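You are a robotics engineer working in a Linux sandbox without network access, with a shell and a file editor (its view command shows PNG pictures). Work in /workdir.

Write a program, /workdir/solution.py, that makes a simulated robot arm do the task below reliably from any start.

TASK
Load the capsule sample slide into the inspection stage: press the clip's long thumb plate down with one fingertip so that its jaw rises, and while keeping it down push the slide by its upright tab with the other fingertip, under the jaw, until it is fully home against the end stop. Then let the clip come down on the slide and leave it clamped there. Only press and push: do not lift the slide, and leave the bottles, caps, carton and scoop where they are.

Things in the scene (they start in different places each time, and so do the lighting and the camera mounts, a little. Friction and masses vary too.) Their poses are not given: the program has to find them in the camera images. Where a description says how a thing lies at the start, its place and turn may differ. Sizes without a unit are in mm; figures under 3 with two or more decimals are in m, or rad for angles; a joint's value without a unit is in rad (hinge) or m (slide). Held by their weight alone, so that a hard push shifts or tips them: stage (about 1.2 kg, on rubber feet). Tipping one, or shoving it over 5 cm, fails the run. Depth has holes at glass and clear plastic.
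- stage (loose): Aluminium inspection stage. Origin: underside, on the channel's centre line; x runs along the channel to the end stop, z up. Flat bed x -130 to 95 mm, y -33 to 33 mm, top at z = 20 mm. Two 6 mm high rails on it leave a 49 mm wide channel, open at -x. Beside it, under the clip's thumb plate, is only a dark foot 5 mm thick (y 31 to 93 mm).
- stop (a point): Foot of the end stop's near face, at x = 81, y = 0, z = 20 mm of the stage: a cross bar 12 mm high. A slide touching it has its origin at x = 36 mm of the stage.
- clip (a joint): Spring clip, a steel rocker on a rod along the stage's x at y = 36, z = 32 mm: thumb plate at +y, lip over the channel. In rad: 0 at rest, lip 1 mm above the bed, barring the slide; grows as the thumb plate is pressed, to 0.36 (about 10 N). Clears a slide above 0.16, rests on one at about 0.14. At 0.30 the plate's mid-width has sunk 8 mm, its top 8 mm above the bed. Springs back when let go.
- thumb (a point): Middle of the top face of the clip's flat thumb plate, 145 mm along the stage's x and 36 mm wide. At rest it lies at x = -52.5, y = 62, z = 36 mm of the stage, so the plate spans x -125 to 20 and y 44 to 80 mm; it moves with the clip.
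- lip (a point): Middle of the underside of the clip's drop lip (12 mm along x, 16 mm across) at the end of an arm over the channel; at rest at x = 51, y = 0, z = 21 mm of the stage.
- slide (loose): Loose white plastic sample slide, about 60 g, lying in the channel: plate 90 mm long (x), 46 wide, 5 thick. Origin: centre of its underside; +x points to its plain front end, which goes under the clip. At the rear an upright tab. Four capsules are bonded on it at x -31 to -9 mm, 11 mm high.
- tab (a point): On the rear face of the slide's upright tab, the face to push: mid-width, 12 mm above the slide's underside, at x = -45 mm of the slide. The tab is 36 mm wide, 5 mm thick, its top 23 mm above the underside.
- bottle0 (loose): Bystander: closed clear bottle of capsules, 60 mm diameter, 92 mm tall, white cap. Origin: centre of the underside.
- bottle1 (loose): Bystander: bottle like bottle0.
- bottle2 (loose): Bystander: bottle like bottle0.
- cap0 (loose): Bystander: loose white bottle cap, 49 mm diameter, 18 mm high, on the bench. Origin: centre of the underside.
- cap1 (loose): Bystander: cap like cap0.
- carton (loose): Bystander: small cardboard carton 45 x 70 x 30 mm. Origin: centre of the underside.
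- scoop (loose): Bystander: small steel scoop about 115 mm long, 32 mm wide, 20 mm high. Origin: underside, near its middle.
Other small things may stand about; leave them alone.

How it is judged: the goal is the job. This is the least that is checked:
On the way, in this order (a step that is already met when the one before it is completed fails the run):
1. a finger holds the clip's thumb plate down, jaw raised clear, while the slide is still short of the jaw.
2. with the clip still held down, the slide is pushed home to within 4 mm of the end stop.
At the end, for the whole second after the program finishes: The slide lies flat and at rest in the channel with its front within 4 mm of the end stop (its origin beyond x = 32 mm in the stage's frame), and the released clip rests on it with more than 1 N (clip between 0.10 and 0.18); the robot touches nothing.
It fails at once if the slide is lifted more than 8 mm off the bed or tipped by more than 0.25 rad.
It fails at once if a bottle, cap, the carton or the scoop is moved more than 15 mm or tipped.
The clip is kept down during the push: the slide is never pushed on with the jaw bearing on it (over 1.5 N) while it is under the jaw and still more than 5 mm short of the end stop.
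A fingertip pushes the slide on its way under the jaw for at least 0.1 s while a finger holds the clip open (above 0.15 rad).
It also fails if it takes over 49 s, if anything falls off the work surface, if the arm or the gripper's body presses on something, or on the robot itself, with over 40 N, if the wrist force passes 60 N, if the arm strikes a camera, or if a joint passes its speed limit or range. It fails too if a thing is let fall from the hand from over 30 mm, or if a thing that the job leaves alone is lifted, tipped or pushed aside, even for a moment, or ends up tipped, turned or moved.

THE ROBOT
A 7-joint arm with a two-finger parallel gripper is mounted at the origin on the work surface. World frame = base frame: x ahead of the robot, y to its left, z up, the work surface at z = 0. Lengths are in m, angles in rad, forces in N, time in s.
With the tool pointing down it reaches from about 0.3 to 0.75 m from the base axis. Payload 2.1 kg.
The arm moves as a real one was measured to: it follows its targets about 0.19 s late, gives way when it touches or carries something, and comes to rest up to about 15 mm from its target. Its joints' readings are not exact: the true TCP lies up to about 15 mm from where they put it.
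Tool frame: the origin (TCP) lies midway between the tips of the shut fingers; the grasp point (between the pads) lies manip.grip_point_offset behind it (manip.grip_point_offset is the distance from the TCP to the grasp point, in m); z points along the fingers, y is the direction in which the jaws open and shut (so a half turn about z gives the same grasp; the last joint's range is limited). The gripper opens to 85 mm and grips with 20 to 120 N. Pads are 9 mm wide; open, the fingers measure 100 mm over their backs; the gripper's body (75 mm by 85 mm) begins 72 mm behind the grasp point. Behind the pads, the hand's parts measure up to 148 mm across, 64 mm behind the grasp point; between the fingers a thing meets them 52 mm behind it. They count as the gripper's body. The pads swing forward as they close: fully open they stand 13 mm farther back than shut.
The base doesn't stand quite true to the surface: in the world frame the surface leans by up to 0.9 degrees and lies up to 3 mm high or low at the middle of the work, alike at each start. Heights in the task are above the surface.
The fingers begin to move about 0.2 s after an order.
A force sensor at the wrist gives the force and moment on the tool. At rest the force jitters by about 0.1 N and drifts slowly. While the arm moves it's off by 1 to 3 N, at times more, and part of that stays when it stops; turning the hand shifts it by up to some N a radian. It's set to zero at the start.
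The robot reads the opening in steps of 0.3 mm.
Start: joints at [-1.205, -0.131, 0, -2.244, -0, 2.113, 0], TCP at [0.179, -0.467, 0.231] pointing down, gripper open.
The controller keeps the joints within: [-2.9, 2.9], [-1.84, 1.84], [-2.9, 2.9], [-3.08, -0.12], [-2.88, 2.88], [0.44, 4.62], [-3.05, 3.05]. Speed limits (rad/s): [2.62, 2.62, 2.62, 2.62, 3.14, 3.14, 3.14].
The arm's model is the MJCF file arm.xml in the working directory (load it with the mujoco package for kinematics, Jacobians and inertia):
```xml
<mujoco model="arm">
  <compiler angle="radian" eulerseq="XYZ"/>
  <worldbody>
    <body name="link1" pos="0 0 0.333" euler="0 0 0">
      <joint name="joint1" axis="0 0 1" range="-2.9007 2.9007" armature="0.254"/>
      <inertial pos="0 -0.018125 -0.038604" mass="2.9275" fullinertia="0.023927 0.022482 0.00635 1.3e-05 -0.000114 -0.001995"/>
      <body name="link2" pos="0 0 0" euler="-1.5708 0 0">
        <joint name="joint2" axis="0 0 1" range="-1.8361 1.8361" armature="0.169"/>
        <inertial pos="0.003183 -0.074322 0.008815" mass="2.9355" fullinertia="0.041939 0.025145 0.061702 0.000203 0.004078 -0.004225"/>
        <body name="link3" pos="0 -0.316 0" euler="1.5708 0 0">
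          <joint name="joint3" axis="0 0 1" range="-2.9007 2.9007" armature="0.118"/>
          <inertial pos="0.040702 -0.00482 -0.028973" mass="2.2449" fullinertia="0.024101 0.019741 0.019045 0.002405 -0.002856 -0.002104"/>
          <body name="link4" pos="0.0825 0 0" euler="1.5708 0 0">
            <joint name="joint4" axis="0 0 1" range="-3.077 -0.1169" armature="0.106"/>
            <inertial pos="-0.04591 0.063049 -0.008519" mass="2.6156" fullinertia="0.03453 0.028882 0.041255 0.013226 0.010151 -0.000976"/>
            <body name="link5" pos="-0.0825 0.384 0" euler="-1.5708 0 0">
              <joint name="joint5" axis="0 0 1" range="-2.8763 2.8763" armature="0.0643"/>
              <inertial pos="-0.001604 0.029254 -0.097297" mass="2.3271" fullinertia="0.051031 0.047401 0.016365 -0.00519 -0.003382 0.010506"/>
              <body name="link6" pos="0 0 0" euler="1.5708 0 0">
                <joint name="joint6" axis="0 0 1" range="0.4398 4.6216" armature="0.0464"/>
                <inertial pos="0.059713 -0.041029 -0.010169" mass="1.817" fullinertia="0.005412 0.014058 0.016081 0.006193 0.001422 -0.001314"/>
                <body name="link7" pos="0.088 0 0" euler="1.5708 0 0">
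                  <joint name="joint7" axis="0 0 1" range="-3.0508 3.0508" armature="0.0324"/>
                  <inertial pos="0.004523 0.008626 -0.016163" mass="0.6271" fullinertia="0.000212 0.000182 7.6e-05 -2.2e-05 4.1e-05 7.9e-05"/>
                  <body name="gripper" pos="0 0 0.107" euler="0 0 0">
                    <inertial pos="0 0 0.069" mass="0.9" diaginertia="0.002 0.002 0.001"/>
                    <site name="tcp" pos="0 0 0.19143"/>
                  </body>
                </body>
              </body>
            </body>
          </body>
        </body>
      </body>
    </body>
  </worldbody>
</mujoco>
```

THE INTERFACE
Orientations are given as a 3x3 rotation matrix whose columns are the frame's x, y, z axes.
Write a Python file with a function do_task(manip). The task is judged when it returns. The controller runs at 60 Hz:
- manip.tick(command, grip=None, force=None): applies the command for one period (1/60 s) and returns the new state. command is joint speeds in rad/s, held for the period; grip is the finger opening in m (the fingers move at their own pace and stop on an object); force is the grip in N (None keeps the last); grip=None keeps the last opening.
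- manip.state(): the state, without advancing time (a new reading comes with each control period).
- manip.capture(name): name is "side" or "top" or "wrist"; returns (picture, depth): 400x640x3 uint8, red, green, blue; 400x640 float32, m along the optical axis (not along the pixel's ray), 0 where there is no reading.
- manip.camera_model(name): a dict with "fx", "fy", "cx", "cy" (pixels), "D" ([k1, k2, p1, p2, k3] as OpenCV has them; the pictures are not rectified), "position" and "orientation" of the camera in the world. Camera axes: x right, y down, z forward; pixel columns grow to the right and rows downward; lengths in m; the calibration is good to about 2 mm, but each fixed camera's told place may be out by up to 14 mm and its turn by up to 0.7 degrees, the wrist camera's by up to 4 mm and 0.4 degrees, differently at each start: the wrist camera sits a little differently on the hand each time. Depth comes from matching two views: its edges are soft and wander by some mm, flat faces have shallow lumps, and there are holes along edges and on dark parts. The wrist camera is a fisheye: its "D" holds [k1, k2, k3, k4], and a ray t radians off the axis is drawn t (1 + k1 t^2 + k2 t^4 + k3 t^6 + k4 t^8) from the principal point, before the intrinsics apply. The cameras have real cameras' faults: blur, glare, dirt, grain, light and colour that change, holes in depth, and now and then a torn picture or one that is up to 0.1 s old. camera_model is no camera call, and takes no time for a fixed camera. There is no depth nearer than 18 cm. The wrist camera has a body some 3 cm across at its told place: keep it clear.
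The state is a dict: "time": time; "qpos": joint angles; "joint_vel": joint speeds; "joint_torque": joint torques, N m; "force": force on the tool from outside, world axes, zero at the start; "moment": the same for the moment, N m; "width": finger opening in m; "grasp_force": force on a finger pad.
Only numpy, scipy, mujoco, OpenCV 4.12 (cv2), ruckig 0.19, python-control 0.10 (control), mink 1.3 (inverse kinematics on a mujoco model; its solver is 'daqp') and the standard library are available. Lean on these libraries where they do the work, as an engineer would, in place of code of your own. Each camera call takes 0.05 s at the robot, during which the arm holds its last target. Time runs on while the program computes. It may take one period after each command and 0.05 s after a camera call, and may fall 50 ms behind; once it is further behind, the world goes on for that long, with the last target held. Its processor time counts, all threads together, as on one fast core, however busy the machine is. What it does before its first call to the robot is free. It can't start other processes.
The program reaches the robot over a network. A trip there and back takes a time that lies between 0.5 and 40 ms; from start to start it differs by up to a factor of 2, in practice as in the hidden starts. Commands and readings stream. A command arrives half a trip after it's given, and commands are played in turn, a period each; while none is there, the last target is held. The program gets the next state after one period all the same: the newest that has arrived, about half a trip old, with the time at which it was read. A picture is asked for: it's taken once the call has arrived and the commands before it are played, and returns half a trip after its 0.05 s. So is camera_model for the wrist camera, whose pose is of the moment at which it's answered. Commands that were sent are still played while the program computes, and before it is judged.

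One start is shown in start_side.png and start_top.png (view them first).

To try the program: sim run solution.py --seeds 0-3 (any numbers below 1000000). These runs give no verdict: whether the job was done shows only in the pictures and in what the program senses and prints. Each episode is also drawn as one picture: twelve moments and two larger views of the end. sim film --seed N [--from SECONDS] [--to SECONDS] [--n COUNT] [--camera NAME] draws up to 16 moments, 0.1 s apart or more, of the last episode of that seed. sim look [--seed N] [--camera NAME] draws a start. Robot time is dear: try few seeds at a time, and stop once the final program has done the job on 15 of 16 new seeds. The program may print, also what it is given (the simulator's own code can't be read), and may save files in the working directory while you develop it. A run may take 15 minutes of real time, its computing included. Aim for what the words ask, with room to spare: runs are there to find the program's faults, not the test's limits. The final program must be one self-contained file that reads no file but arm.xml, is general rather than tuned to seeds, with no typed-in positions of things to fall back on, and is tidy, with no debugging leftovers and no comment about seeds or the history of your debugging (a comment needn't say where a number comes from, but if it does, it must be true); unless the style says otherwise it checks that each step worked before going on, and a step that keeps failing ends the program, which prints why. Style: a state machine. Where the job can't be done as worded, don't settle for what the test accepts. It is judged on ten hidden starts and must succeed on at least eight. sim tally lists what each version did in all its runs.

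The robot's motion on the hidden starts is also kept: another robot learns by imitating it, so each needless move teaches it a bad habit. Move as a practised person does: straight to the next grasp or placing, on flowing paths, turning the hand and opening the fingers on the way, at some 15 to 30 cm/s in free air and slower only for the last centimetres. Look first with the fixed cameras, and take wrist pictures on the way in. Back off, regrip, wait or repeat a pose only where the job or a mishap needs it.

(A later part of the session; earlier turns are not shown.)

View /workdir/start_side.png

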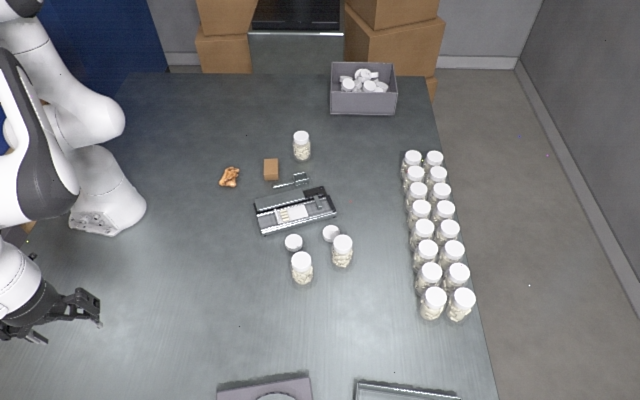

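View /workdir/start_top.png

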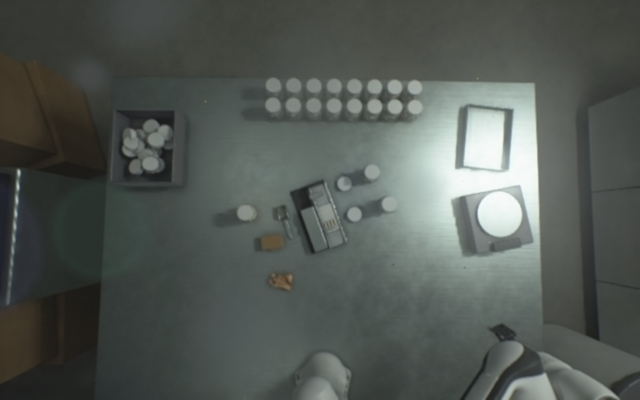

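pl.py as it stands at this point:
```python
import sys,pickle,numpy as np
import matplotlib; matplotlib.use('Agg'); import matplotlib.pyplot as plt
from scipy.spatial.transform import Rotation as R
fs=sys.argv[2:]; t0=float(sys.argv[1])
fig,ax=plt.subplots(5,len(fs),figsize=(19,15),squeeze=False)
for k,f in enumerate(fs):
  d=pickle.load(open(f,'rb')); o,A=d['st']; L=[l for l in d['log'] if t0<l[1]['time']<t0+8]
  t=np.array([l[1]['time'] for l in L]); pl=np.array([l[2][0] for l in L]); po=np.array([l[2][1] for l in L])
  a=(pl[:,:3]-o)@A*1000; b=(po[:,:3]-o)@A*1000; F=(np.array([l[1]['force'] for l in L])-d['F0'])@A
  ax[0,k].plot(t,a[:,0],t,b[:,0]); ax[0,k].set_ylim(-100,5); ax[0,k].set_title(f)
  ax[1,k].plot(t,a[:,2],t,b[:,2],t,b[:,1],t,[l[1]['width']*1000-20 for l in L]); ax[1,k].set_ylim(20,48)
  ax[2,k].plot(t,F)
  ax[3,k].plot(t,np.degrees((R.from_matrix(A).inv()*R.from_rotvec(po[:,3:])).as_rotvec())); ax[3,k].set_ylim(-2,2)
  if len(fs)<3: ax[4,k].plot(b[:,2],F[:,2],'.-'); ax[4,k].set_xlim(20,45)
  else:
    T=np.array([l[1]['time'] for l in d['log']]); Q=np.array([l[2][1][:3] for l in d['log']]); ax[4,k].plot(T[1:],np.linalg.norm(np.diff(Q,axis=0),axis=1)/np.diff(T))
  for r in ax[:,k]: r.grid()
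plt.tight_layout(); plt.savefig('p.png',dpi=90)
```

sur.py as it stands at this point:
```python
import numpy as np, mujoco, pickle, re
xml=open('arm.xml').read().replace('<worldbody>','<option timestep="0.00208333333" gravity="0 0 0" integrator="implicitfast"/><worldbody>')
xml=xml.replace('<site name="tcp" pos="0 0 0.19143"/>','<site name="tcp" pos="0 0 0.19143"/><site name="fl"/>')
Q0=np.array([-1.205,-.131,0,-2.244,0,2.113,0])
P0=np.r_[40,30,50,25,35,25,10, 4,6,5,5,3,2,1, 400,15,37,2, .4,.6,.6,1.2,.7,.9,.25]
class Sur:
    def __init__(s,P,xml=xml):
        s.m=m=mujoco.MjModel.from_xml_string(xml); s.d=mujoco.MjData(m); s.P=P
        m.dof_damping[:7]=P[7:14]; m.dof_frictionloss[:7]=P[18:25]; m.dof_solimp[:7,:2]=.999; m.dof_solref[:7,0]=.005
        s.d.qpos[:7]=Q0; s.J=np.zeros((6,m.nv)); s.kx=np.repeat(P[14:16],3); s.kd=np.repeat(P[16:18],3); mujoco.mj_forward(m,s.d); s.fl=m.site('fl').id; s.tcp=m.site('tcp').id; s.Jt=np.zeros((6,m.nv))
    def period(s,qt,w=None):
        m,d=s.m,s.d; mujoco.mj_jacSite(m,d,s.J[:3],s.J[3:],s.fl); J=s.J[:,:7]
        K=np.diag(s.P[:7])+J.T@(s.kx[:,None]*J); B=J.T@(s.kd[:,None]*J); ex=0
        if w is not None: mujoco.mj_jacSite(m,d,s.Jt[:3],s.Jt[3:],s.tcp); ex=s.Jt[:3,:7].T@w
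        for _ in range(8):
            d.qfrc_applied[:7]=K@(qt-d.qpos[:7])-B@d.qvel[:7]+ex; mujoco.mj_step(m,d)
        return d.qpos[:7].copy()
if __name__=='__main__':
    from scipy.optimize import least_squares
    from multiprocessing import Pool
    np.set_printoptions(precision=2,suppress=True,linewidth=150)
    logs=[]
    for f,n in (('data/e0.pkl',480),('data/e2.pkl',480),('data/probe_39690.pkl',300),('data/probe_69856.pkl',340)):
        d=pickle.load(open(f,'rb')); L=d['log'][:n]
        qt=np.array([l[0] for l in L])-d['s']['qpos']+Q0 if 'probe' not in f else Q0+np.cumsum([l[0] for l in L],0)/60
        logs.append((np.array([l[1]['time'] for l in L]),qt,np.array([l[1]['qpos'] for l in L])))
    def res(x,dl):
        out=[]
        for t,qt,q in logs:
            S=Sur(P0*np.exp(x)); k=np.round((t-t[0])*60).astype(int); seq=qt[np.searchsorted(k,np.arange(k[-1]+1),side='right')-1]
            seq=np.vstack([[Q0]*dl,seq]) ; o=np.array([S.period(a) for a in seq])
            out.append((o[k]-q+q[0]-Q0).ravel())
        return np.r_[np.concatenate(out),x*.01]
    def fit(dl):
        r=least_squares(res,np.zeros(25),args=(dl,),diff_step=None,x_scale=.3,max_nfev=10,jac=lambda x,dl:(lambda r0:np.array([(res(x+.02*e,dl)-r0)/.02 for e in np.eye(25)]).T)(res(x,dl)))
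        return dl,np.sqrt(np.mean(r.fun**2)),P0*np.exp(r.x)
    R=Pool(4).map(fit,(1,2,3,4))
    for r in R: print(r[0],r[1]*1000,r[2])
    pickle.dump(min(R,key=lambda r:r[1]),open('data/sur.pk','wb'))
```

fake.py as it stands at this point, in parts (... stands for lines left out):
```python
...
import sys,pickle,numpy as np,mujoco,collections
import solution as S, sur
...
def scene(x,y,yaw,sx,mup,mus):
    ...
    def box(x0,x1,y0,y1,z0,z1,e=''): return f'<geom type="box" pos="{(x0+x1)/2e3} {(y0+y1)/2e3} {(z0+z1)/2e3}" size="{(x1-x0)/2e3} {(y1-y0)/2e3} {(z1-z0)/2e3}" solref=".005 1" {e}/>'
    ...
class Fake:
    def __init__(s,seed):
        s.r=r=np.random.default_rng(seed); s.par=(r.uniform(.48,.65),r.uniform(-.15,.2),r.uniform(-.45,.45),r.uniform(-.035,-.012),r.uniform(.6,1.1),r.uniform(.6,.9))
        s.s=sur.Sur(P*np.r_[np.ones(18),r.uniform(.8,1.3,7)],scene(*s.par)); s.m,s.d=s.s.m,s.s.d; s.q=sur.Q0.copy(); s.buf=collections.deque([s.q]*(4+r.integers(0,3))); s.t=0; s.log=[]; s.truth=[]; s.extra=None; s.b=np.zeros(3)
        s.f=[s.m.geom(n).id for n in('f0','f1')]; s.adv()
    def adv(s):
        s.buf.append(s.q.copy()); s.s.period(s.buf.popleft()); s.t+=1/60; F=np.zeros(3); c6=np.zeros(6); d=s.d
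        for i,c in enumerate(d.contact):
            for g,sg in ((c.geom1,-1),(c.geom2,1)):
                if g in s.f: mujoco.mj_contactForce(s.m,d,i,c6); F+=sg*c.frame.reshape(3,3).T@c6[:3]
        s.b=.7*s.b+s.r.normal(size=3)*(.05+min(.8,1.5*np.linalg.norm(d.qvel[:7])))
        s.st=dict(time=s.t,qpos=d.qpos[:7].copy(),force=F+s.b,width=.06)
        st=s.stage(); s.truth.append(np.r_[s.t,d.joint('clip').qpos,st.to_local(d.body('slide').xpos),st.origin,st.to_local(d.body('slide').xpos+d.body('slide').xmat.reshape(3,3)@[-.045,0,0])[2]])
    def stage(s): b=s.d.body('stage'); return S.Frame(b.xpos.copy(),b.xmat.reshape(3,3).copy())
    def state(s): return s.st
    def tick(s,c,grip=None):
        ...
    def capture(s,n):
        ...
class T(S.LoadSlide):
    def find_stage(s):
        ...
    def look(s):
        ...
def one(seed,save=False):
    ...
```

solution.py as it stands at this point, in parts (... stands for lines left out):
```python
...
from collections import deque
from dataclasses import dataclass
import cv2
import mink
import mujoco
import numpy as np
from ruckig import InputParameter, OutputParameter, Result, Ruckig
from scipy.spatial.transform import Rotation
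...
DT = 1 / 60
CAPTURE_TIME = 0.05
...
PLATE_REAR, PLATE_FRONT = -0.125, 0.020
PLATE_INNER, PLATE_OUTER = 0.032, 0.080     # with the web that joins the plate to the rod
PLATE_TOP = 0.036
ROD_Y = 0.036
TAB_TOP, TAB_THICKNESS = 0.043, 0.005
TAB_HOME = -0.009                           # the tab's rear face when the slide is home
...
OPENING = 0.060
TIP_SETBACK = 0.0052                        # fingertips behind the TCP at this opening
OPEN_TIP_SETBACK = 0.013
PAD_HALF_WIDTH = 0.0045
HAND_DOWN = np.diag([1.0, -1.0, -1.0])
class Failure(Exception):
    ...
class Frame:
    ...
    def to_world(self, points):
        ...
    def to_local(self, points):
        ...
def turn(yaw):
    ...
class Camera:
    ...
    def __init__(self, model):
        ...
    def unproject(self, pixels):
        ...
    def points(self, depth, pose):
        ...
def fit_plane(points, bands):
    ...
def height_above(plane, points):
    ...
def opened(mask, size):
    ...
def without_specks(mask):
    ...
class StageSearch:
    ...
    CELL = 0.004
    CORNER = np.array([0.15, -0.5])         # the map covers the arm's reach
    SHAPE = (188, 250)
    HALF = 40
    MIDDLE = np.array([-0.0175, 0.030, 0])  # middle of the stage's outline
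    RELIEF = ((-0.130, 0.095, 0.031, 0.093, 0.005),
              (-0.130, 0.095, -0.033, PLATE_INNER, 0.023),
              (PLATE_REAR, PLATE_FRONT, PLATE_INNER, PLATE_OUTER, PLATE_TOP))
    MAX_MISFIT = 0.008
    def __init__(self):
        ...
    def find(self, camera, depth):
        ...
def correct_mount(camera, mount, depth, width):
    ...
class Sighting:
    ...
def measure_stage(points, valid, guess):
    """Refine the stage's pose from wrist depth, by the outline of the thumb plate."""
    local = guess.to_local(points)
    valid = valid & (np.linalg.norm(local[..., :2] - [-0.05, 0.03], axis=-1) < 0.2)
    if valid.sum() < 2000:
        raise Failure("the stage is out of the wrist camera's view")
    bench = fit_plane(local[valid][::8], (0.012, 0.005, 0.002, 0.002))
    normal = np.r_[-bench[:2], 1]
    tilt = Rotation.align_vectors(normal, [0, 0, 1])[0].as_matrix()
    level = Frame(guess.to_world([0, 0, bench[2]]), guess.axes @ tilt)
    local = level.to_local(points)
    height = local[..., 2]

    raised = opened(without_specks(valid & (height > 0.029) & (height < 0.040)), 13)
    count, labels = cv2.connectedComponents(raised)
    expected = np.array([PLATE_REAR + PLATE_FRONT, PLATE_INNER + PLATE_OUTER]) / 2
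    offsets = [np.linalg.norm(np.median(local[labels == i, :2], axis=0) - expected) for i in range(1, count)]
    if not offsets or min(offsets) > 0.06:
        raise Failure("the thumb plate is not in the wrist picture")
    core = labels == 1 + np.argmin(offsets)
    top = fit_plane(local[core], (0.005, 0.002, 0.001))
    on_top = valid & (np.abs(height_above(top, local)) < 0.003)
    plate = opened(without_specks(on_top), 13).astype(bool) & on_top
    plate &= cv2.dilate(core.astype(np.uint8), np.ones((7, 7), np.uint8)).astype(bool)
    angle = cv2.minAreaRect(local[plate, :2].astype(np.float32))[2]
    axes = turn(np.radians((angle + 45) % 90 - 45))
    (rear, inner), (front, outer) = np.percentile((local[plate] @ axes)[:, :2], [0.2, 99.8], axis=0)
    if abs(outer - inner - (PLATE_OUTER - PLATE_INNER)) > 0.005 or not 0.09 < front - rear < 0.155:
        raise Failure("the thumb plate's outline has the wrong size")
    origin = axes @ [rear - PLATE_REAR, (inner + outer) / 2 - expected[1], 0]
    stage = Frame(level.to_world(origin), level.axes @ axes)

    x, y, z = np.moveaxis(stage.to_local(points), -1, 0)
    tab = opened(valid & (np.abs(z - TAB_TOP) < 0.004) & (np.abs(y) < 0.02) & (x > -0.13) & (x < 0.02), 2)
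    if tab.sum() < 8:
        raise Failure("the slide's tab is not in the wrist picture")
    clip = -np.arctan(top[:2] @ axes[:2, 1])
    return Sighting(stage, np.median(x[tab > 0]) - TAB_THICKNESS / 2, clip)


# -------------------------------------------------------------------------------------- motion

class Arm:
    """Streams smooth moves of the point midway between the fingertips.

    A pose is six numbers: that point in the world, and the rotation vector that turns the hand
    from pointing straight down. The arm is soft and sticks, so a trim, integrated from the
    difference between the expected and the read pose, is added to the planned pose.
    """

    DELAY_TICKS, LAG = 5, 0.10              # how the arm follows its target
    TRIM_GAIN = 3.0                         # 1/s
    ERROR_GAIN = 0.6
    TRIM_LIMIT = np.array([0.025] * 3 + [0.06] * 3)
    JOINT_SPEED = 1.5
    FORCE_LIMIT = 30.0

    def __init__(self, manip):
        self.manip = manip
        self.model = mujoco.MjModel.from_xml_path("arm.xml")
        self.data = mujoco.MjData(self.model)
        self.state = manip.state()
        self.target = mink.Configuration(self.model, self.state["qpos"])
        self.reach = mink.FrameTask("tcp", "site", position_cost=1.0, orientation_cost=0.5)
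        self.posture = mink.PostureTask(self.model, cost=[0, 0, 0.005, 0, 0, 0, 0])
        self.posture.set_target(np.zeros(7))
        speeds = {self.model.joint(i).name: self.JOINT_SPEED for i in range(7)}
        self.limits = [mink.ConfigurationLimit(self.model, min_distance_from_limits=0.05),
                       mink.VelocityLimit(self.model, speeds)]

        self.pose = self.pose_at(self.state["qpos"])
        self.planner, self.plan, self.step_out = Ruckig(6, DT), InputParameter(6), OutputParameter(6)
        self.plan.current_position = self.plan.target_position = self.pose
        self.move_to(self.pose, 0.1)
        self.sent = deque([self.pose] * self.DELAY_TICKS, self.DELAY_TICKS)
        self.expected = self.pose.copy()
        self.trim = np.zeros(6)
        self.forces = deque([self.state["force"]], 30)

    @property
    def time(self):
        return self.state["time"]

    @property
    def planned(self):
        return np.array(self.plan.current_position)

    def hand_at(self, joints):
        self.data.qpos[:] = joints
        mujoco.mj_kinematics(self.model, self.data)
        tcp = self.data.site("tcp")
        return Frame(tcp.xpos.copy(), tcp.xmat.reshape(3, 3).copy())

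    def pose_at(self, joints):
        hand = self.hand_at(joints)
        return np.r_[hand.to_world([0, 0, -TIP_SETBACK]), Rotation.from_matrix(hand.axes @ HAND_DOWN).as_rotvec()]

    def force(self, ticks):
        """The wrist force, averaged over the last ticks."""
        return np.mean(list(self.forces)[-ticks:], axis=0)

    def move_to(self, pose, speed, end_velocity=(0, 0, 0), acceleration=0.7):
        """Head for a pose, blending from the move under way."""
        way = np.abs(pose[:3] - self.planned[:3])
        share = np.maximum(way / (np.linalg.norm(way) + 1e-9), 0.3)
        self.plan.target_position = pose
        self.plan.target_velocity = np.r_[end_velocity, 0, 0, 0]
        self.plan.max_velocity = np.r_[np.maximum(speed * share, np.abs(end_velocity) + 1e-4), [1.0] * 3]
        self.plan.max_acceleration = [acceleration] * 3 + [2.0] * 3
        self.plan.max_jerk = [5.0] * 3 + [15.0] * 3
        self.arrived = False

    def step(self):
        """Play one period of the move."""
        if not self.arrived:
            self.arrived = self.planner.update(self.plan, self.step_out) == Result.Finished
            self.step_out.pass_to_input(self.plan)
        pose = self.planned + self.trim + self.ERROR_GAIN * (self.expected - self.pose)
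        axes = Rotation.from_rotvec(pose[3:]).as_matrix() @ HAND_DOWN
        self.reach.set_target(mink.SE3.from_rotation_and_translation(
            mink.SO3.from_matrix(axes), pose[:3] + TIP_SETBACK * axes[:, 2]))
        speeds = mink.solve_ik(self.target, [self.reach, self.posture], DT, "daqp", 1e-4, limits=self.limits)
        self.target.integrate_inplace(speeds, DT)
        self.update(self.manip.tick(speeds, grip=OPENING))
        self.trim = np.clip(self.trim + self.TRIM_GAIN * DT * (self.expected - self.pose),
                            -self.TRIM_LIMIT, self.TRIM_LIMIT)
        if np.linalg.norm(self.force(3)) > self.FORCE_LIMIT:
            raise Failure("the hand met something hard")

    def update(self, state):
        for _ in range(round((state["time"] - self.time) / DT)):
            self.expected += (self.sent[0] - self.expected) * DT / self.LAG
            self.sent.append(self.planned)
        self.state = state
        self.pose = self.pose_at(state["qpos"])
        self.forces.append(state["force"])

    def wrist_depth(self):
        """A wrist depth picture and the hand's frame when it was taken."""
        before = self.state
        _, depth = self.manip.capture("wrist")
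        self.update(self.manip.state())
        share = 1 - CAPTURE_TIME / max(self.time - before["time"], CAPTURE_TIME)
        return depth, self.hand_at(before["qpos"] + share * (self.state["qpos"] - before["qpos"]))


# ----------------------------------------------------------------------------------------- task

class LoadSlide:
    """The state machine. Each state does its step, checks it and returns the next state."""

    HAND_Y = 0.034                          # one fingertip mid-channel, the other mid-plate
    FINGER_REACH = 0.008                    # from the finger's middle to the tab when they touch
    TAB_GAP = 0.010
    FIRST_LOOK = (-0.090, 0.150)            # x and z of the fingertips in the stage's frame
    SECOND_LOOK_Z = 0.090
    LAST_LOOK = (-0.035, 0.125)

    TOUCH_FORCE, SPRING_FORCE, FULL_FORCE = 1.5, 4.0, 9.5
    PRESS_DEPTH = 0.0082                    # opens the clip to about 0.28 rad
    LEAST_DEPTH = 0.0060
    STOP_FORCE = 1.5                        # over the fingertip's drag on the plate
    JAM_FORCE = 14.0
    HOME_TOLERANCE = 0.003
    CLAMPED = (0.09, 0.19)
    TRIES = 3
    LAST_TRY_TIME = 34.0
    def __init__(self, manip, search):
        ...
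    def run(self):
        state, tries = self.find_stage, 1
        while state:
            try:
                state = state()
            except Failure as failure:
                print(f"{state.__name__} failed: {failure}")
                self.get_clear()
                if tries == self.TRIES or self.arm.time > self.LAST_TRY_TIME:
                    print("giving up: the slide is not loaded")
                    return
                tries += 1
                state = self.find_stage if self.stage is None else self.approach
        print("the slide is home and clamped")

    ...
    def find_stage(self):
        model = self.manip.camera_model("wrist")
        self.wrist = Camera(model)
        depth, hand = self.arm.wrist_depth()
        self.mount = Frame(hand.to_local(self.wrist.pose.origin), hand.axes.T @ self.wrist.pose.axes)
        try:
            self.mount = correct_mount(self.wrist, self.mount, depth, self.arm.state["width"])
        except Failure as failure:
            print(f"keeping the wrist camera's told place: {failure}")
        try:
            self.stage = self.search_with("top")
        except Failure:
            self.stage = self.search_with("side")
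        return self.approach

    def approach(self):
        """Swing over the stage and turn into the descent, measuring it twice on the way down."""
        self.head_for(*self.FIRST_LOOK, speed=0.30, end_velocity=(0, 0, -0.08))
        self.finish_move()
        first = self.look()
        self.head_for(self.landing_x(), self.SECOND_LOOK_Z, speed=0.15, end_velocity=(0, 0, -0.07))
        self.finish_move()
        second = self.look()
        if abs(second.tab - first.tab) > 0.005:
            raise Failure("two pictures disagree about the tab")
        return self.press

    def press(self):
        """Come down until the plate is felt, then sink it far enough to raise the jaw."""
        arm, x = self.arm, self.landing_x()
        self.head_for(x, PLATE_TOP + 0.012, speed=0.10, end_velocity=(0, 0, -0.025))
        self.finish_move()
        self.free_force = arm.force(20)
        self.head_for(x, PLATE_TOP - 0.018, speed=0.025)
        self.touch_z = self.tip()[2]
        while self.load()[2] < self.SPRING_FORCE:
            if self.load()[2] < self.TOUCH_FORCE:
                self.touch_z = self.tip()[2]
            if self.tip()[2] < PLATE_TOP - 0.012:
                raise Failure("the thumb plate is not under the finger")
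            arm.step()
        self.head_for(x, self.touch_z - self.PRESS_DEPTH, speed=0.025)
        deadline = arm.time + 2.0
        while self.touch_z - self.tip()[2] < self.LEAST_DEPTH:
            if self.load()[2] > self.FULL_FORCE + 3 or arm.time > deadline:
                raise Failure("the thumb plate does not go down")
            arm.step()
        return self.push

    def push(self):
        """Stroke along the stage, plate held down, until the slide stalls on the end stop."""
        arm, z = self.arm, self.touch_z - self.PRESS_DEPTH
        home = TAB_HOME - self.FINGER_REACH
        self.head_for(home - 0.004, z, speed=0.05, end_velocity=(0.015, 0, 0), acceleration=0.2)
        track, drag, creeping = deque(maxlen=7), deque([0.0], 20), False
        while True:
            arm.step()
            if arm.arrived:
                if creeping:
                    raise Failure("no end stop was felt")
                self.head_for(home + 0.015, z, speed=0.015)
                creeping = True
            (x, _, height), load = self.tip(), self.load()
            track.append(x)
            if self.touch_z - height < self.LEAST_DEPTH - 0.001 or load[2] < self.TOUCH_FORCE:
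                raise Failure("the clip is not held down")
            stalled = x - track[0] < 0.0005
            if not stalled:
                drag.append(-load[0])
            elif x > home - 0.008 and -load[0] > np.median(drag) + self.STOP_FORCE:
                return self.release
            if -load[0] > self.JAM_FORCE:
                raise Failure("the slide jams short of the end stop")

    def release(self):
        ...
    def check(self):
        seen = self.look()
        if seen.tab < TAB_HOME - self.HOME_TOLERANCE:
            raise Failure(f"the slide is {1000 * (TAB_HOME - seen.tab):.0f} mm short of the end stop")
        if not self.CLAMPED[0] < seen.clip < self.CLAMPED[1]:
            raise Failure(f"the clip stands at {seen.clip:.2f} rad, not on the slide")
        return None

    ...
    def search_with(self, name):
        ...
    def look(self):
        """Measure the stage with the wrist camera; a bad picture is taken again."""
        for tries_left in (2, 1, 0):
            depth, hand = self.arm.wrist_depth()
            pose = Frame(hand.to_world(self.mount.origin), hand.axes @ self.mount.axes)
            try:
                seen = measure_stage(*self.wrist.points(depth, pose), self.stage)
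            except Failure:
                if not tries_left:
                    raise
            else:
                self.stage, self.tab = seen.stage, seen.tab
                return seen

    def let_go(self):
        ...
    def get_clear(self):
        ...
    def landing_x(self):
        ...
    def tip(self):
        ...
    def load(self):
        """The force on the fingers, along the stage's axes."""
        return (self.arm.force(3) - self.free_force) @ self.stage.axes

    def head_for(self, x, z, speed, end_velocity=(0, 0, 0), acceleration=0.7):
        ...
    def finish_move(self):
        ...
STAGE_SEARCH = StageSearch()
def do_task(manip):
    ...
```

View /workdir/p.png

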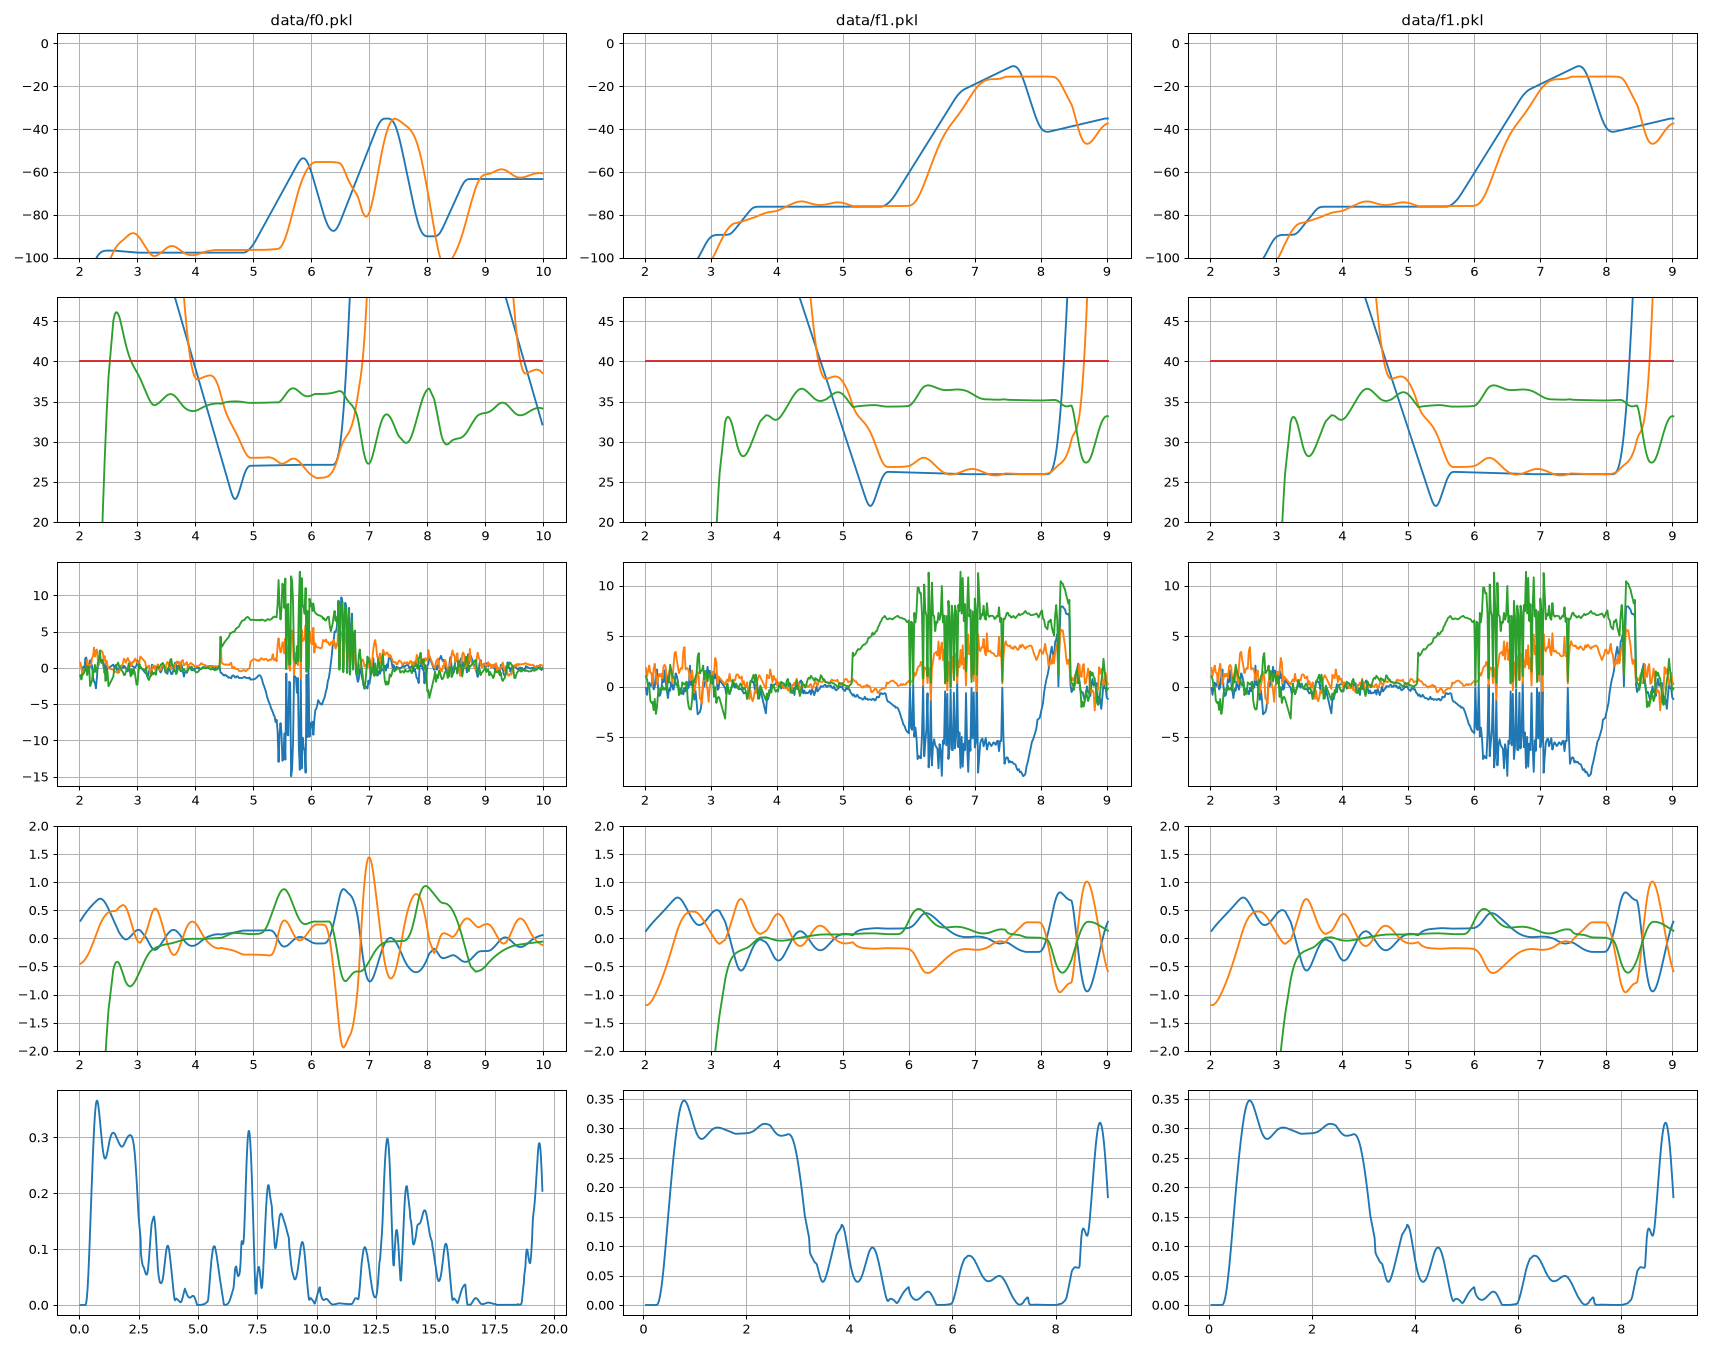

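```bash
cd /workdir; cat > arm_part.py <<'E'


# -------------------------------------------------------------------------------------- motion

class Arm:
    """Streams smooth moves of the point midway between the fingertips.

    A pose is six numbers: that point in the world, and the rotation vector that turns the hand
    from pointing straight down. The arm hangs on its target by a damped spring, so the target is
    sent ahead by the stretch that damping, inertia, friction and the intended push will need.
    A slow trim takes out the error that remains.
    """

    # Fitted to recorded moves of the arm.
    JOINT_STIFFNESS = np.diag([39.0, 28.0, 53.0, 16.0, 33.0, 27.0, 6.7])
    JOINT_DAMPING = np.diag([6.1, 6.3, 8.0, 4.2, 4.3, 3.3, 1.0])
    FLANGE_STIFFNESS = np.diag([350.0] * 3 + [7.5] * 3)
    FLANGE_DAMPING = np.diag([37.0] * 3 + [1.2] * 3)
    JOINT_FRICTION = np.array([0.66, 0.58, 0.66, 0.70, 0.62, 0.62, 0.15])
    DELAY_TICKS = 4

    TRIM_GAIN = 3.0                         # 1/s
    TRIM_LIMIT = np.array([0.02] * 3 + [0.06] * 3)
    PUSH_RAMP = 30.0                        # N/s
    JOINT_SPEED, TARGET_SPEED = 1.2, 2.0

    def __init__(self, manip):
        self.manip = manip
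        self.model = mujoco.MjModel.from_xml_path("arm.xml")
        self.data = mujoco.MjData(self.model)
        self.state = manip.state()
        self.joints = mink.Configuration(self.model, self.state["qpos"])
        self.reach = mink.FrameTask("tcp", "site", position_cost=1.0, orientation_cost=0.5)
        self.posture = mink.PostureTask(self.model, cost=[0, 0, 0.002, 0, 0, 0, 0])
        self.posture.set_target(np.zeros(7))
        speeds = {self.model.joint(i).name: self.JOINT_SPEED for i in range(7)}
        self.limits = [mink.ConfigurationLimit(self.model, min_distance_from_limits=0.1),
                       mink.VelocityLimit(self.model, speeds)]
        self.target = self.state["qpos"].copy()
        self.speeds, self.acceleration = np.zeros((2, 7))
        self.push, self.pushing = np.zeros((2, 3))      # force to put on the world: wanted, and ramped

        self.pose = self.pose_at(self.state["qpos"])
        self.planner, self.plan, self.planner_out = Ruckig(6, DT), InputParameter(6), OutputParameter(6)
        self.plan.current_position = self.pose
        self.move_to(self.pose, 0.1)
        self.recent = deque([self.pose] * self.DELAY_TICKS, self.DELAY_TICKS)
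        self.trim = np.zeros(6)
        self.forces = deque([self.state["force"]], 30)

    @property
    def time(self):
        return self.state["time"]

    @property
    def planned(self):
        return np.array(self.plan.current_position)

    def hand_at(self, joints):
        self.data.qpos[:] = joints
        mujoco.mj_kinematics(self.model, self.data)
        tcp = self.data.site("tcp")
        return Frame(tcp.xpos.copy(), tcp.xmat.reshape(3, 3).copy())

    def pose_at(self, joints):
        hand = self.hand_at(joints)
        return np.r_[hand.to_world([0, 0, -TIP_SETBACK]), Rotation.from_matrix(hand.axes @ HAND_DOWN).as_rotvec()]

    def force(self, ticks):
        """The wrist force, averaged over the last ticks."""
        return np.mean(list(self.forces)[-ticks:], axis=0)

    def move_to(self, pose, speed, end_velocity=(0, 0, 0), acceleration=0.5):
        """Head for a pose, blending from the move under way."""
        way = np.abs(pose[:3] - self.planned[:3])
        share = np.maximum(way / (np.linalg.norm(way) + 1e-9), 0.3)
        self.plan.target_position = pose
        self.plan.target_velocity = np.r_[end_velocity, 0, 0, 0]
        self.plan.max_velocity = np.r_[np.maximum(speed * share, np.abs(end_velocity) + 1e-4), [1.0] * 3]
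        self.plan.max_acceleration = [acceleration] * 3 + [1.5] * 3
        self.plan.max_jerk = [3.0] * 3 + [10.0] * 3
        self.arrived = False

    def step(self):
        """Play one period of the move."""
        self.advance_plan()
        self.pushing += np.clip(self.push - self.pushing, -self.PUSH_RAMP * DT, self.PUSH_RAMP * DT)
        command = (self.joints.q + self.stretch() - self.target) / DT
        command /= max(1, np.abs(command).max() / self.TARGET_SPEED)
        self.target += command * DT
        self.read(self.manip.tick(command, grip=OPENING))
        self.trim = np.clip(self.trim + self.TRIM_GAIN * DT * (self.recent[0] - self.pose),
                            -self.TRIM_LIMIT, self.TRIM_LIMIT)

    def advance_plan(self):
        self.arrived = self.planner.update(self.plan, self.planner_out) == Result.Finished
        self.planner_out.pass_to_input(self.plan)
        self.recent.append(self.planned)
        pose = self.planned + self.trim
        axes = Rotation.from_rotvec(pose[3:]).as_matrix() @ HAND_DOWN
        self.reach.set_target(mink.SE3.from_rotation_and_translation(
            mink.SO3.from_matrix(axes), pose[:3] + TIP_SETBACK * axes[:, 2]))
        speeds = mink.solve_ik(self.joints, [self.reach, self.posture], DT, "daqp", 1e-5, limits=self.limits)
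        self.joints.integrate_inplace(speeds, DT)
        self.acceleration += 0.5 * ((speeds - self.speeds) / DT - self.acceleration)
        self.speeds = speeds

    def stretch(self):
        """How far the joint target must be ahead of the planned joints."""
        model, data = self.model, self.joints.data
        flange, tip, inertial = np.zeros((6, 7)), np.zeros((3, 7)), np.zeros(7)
        mujoco.mj_jacBody(model, data, flange[:3], flange[3:], model.body("gripper").id)
        mujoco.mj_jacSite(model, data, tip, None, model.site("tcp").id)
        mujoco.mj_crb(model, data)
        mujoco.mj_mulM(model, data, inertial, self.acceleration)
        torque = ((self.JOINT_DAMPING + flange.T @ self.FLANGE_DAMPING @ flange) @ self.speeds + inertial
                  + self.JOINT_FRICTION * np.tanh(self.speeds / 0.03) + tip.T @ self.pushing)
        return np.linalg.solve(self.JOINT_STIFFNESS + flange.T @ self.FLANGE_STIFFNESS @ flange, torque)

    def read(self, state):
        self.state = state
        self.pose = self.pose_at(state["qpos"])
        self.forces.append(state["force"])

    def wrist_depth(self):
        """A wrist depth picture and the hand's frame when it was taken; the plan runs on meanwhile."""
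        before = self.manip.state()
        _, depth = self.manip.capture("wrist")
        self.read(self.manip.state())
        elapsed = max(self.time - before["time"], CAPTURE_TIME)
        for _ in range(round(elapsed / DT)):
            self.advance_plan()
        share = 1 - CAPTURE_TIME / elapsed
        return depth, self.hand_at(before["qpos"] + share * (self.state["qpos"] - before["qpos"]))
E
cat > task_part.py <<'E'


# ----------------------------------------------------------------------------------------- task

class LoadSlide:
    """The state machine. Each state does its step, checks it and returns the next state.

    Places are those of the point between the fingertips, in the stage's frame.
    """

    HAND_Y = 0.034                          # one fingertip mid-channel, the other mid-plate
    FINGER_REACH = 0.008                    # from the finger's middle to the tab when they touch
    TAB_GAP = 0.010
    FIRST_LOOK = (-0.085, 0.160)            # x, z
    SECOND_LOOK_Z = 0.095
    LAST_LOOK = (-0.035, 0.125)

    PRESS_DEPTH = 0.0082                    # opens the clip to about 0.28 rad
    LEAST_DEPTH = 0.0055
    PRESS = np.array([0, -1.5, -7.0])       # force that the lowered plate takes
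    DRAG = np.array([5.0, -1.0, 0])         # added when the fingertip glides on it
    TOUCH_FORCE, SPRING_FORCE = 1.3, 2.5
    STOP_FORCE = 1.5                        # over the fingertip's drag
    MOST_FORCE = 20.0
    HOME_TOLERANCE = 0.0035
    CLAMPED = (0.09, 0.19)

    TRIES = 3
    LAST_TRY_TIME = 34.0

    def __init__(self, manip, search):
        self.manip, self.search = manip, search
        self.arm = Arm(manip)
        self.wrist = self.mount = self.stage = self.tab = self.touch_z = None
        self.free_force = np.zeros(3)

    def run(self):
        state, tries = self.find_stage, 1
        while state:
            try:
                state = state()
            except Failure as failure:
                print(f"{state.__name__} failed: {failure}")
                if state in (self.press, self.push):
                    self.let_go()
                if tries == self.TRIES or self.arm.time > self.LAST_TRY_TIME:
                    print("giving up: the slide is not loaded")
                    return
                tries += 1
                state = self.find_stage if self.stage is None else self.approach
        print("the slide is home and clamped")

    # States

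    def find_stage(self):
        model = self.manip.camera_model("wrist")
        self.wrist = Camera(model)
        depth, hand = self.arm.wrist_depth()
        self.mount = Frame(hand.to_local(self.wrist.pose.origin), hand.axes.T @ self.wrist.pose.axes)
        try:
            self.mount = correct_mount(self.wrist, self.mount, depth, self.arm.state["width"])
        except Failure as failure:
            print(f"keeping the wrist camera's told place: {failure}")
        try:
            self.stage = self.search_with("top")
        except Failure:
            self.stage = self.search_with("side")
        return self.approach

    def approach(self):
        """Swing over the stage and turn into the descent, measuring it twice on the way down."""
        self.head_for(*self.FIRST_LOOK, speed=0.28, end_velocity=(0, 0, -0.09))
        self.finish_move()
        first = self.look()
        self.head_for(self.landing_x(), self.SECOND_LOOK_Z, speed=0.15, end_velocity=(0, 0, -0.09))
        self.finish_move()
        second = self.look()
        if abs(second.tab - first.tab) > 0.005:
            raise Failure("two pictures disagree about the tab")
        return self.press

    def press(self):
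        """Come down until the plate is felt, then sink it far enough to raise the jaw."""
        arm, x = self.arm, self.landing_x()
        self.head_for(x, PLATE_TOP + 0.011, speed=0.10, end_velocity=(0, 0, -0.025))
        self.finish_move()
        self.free_force = arm.force(20)
        self.head_for(x, PLATE_TOP - 0.018, speed=0.025)
        self.touch_z = self.tip()[2]
        while self.load()[2] < self.SPRING_FORCE:
            if self.load()[2] < self.TOUCH_FORCE:
                self.touch_z = self.tip()[2]
            if self.tip()[2] < PLATE_TOP - 0.011 or arm.arrived:
                raise Failure("the thumb plate is not under the finger")
            self.guarded_step()
        arm.push = self.stage.axes @ self.PRESS
        self.head_for(x, self.touch_z - self.PRESS_DEPTH, speed=0.025)
        deadline = arm.time + 2.0
        while self.touch_z - self.tip()[2] < self.LEAST_DEPTH + 0.001:
            if arm.time > deadline:
                raise Failure("the thumb plate does not go down")
            self.guarded_step()
        return self.push

    def push(self):
        """Stroke along the stage, plate held down, until the slide stalls on the end stop."""
        arm, z = self.arm, self.touch_z - self.PRESS_DEPTH
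        home = TAB_HOME - self.FINGER_REACH
        arm.push = self.stage.axes @ (self.PRESS + self.DRAG)
        self.head_for(home - 0.005, z, speed=0.05, end_velocity=(0.018, 0, 0), acceleration=0.15)
        track, drag, creeping = deque(maxlen=7), deque([0.0], 20), False
        while True:
            self.guarded_step()
            if arm.arrived:
                if creeping:
                    raise Failure("no end stop was felt")
                self.head_for(home + 0.015, z, speed=0.018)
                creeping = True
            (x, _, height), load = self.tip(), self.load()
            track.append(x)
            if self.touch_z - height < self.LEAST_DEPTH or self.load(10)[2] < self.SPRING_FORCE:
                raise Failure("the clip is not held down")
            stalled = x - track[0] < 0.0005
            if not stalled:
                drag.append(-load[0])
            elif x > home - 0.008 and -load[0] > np.median(drag) + self.STOP_FORCE:
                return self.release

    def release(self):
        self.let_go()
        return self.check

    def check(self):
        seen = self.look()
        if seen.tab < TAB_HOME - self.HOME_TOLERANCE:
            raise Failure(f"the slide is {1000 * (TAB_HOME - seen.tab):.0f} mm short of the end stop")
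        if not self.CLAMPED[0] < seen.clip < self.CLAMPED[1]:
            raise Failure(f"the clip stands at {seen.clip:.2f} rad, not on the slide")
        return None

    # Helpers

    def search_with(self, name):
        return self.search.find(Camera(self.manip.camera_model(name)), self.manip.capture(name)[1])

    def look(self):
        """Measure the stage with the wrist camera; a bad picture is taken again."""
        for tries_left in (2, 1, 0):
            depth, hand = self.arm.wrist_depth()
            pose = Frame(hand.to_world(self.mount.origin), hand.axes @ self.mount.axes)
            try:
                seen = measure_stage(*self.wrist.points(depth, pose), self.stage)
            except Failure:
                if not tries_left:
                    raise
            else:
                self.stage, self.tab = seen.stage, seen.tab
                return seen

    def let_go(self):
        """Take the load off the tab, so that the finger cannot drag the slide up, then rise."""
        arm = self.arm
        x, _, z = self.tip()
        arm.push = self.stage.axes @ (self.PRESS * 0.8 - self.DRAG * 0.5)
        self.head_for(x - 0.006, z, speed=0.06)
        deadline = arm.time + 1.0
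        while self.load()[0] < 0 and arm.time < deadline:
            arm.step()
        arm.push = np.zeros(3)
        self.head_for(min(x - 0.015, self.LAST_LOOK[0]), self.LAST_LOOK[1], speed=0.20)
        while not arm.arrived:
            arm.step()

    def landing_x(self):
        return max(self.tab - self.FINGER_REACH - self.TAB_GAP, PLATE_REAR + PAD_HALF_WIDTH)

    def tip(self):
        return self.stage.to_local(self.arm.pose[:3])

    def load(self, ticks=3):
        """The force on the fingers, along the stage's axes."""
        return (self.arm.force(ticks) - self.free_force) @ self.stage.axes

    def head_for(self, x, z, speed, end_velocity=(0, 0, 0), acceleration=0.5):
        pose = np.r_[self.stage.to_world([x, self.HAND_Y, z]), Rotation.from_matrix(self.stage.axes).as_rotvec()]
        self.arm.move_to(pose, speed, self.stage.axes @ end_velocity, acceleration)

    def guarded_step(self):
        self.arm.step()
        if np.linalg.norm(self.load()) > self.MOST_FORCE:
            raise Failure("the hand met something hard")

    def finish_move(self):
        while not self.arm.arrived:
            self.guarded_step()


STAGE_SEARCH = StageSearch()


def do_task(manip):
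    LoadSlide(manip, STAGE_SEARCH).run()
E
cat head.py arm_part.py task_part.py > solution.py
python - <<'E'
s=open('sur.py').read()
s=s.replace("def period(s,qt,w=None):","def period(s,qt,w=None,cb=None):").replace("mujoco.mj_step(m,d)\n","mujoco.mj_step(m,d)\n            if cb: cb()\n")
open('sur.py','w').write(s)
s=open('fake.py').read()
a=s.index("        s.buf.append(s.q"); b=s.index("        s.b=.7")
s=s[:a]+'''        F=np.zeros(3); c6=np.zeros(6); d=s.d
        def cb():
          for i,(g1,g2) in enumerate(d.contact.geom):
            for g,sg in ((g1,-1),(g2,1)):
                if g in s.f: mujoco.mj_contactForce(s.m,d,i,c6); F[:]+=sg*d.contact.frame[i].reshape(3,3).T@c6[:3]/8
        s.buf.append(s.q.copy()); s.s.period(s.buf.popleft(),cb=cb); s.t+=1/60
'''+s[b:]
s=s.replace("(4+r.integers(0,3))","(3+r.integers(0,4))")
open('fake.py','w').write(s)
E
OMP_NUM_THREADS=1 python fake.py 10 ; python pl.py 2 data/f[012].pkl
```

View /workdir/p.png

```text
push failed: the hand met something hard
the slide is home and clamped
0 mu [1.01 0.87] T 13.5 clip 0.29..0.37 slide 36.0 lift 0.9 shift 0.1 Fx 16.3 Fz 15.7 y -4.5..1.1
the slide is home and clamped
1 mu [0.76 0.73] T 8.8 clip 0.27..0.33 slide 36.0 lift 0.6 shift 0.1 Fx 9.8 Fz 8.8 y -4.3..1.1
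the slide is home and clamped
2 mu [0.9  0.82] T 8.2 clip 0.28..0.35 slide 36.0 lift 0.7 shift 0.1 Fx 10.8 Fz 9.7 y -1.2..2.5
the slide is home and clamped
3 mu [0.65 0.73] T 7.6 clip 0.28..0.33 slide 36.0 lift 0.3 shift 0.1 Fx 8.1 Fz 9.3 y -0.8..2.4
the slide is home and clamped
4 mu [0.9  0.71] T 8.7 clip 0.27..0.34 slide 36.0 lift 0.3 shift 0.1 Fx 10.0 Fz 9.2 y -0.6..1.5
the slide is home and clamped
5 mu [0.63 0.72] T 8.7 clip 0.30..0.33 slide 36.0 lift 1.3 shift 0.1 Fx 8.6 Fz 9.5 y -1.3..1.5
push failed: the hand met something hard
press failed: the hand met something hard
push failed: the hand met something hard
giving up: the slide is not loaded
6 mu [1.09 0.79] T 16.4 clip 0.13..0.37 slide 5.4 lift 0.1 shift 0.1 Fx 21.4 Fz 31.0 y -2.2..4.8
the slide is home and clamped
7 mu [0.75 0.86] T 9.0 clip 0.29..0.35 slide 36.0 lift 0.6 shift 0.1 Fx 9.2 Fz 10.1 y -1.7..2.0
the slide is home and clamped
8 mu [1.03 0.72] T 9.0 clip 0.29..0.35 slide 36.0 lift 0.5 shift 0.1 Fx 12.7 Fz 9.6 y -3.6..1.3
the slide is home and clamped
9 mu [0.96 0.87] T 8.1 clip 0.29..0.36 slide 36.0 lift 0.1 shift 0.1 Fx 11.0 Fz 10.7 y -2.3..2.8
```

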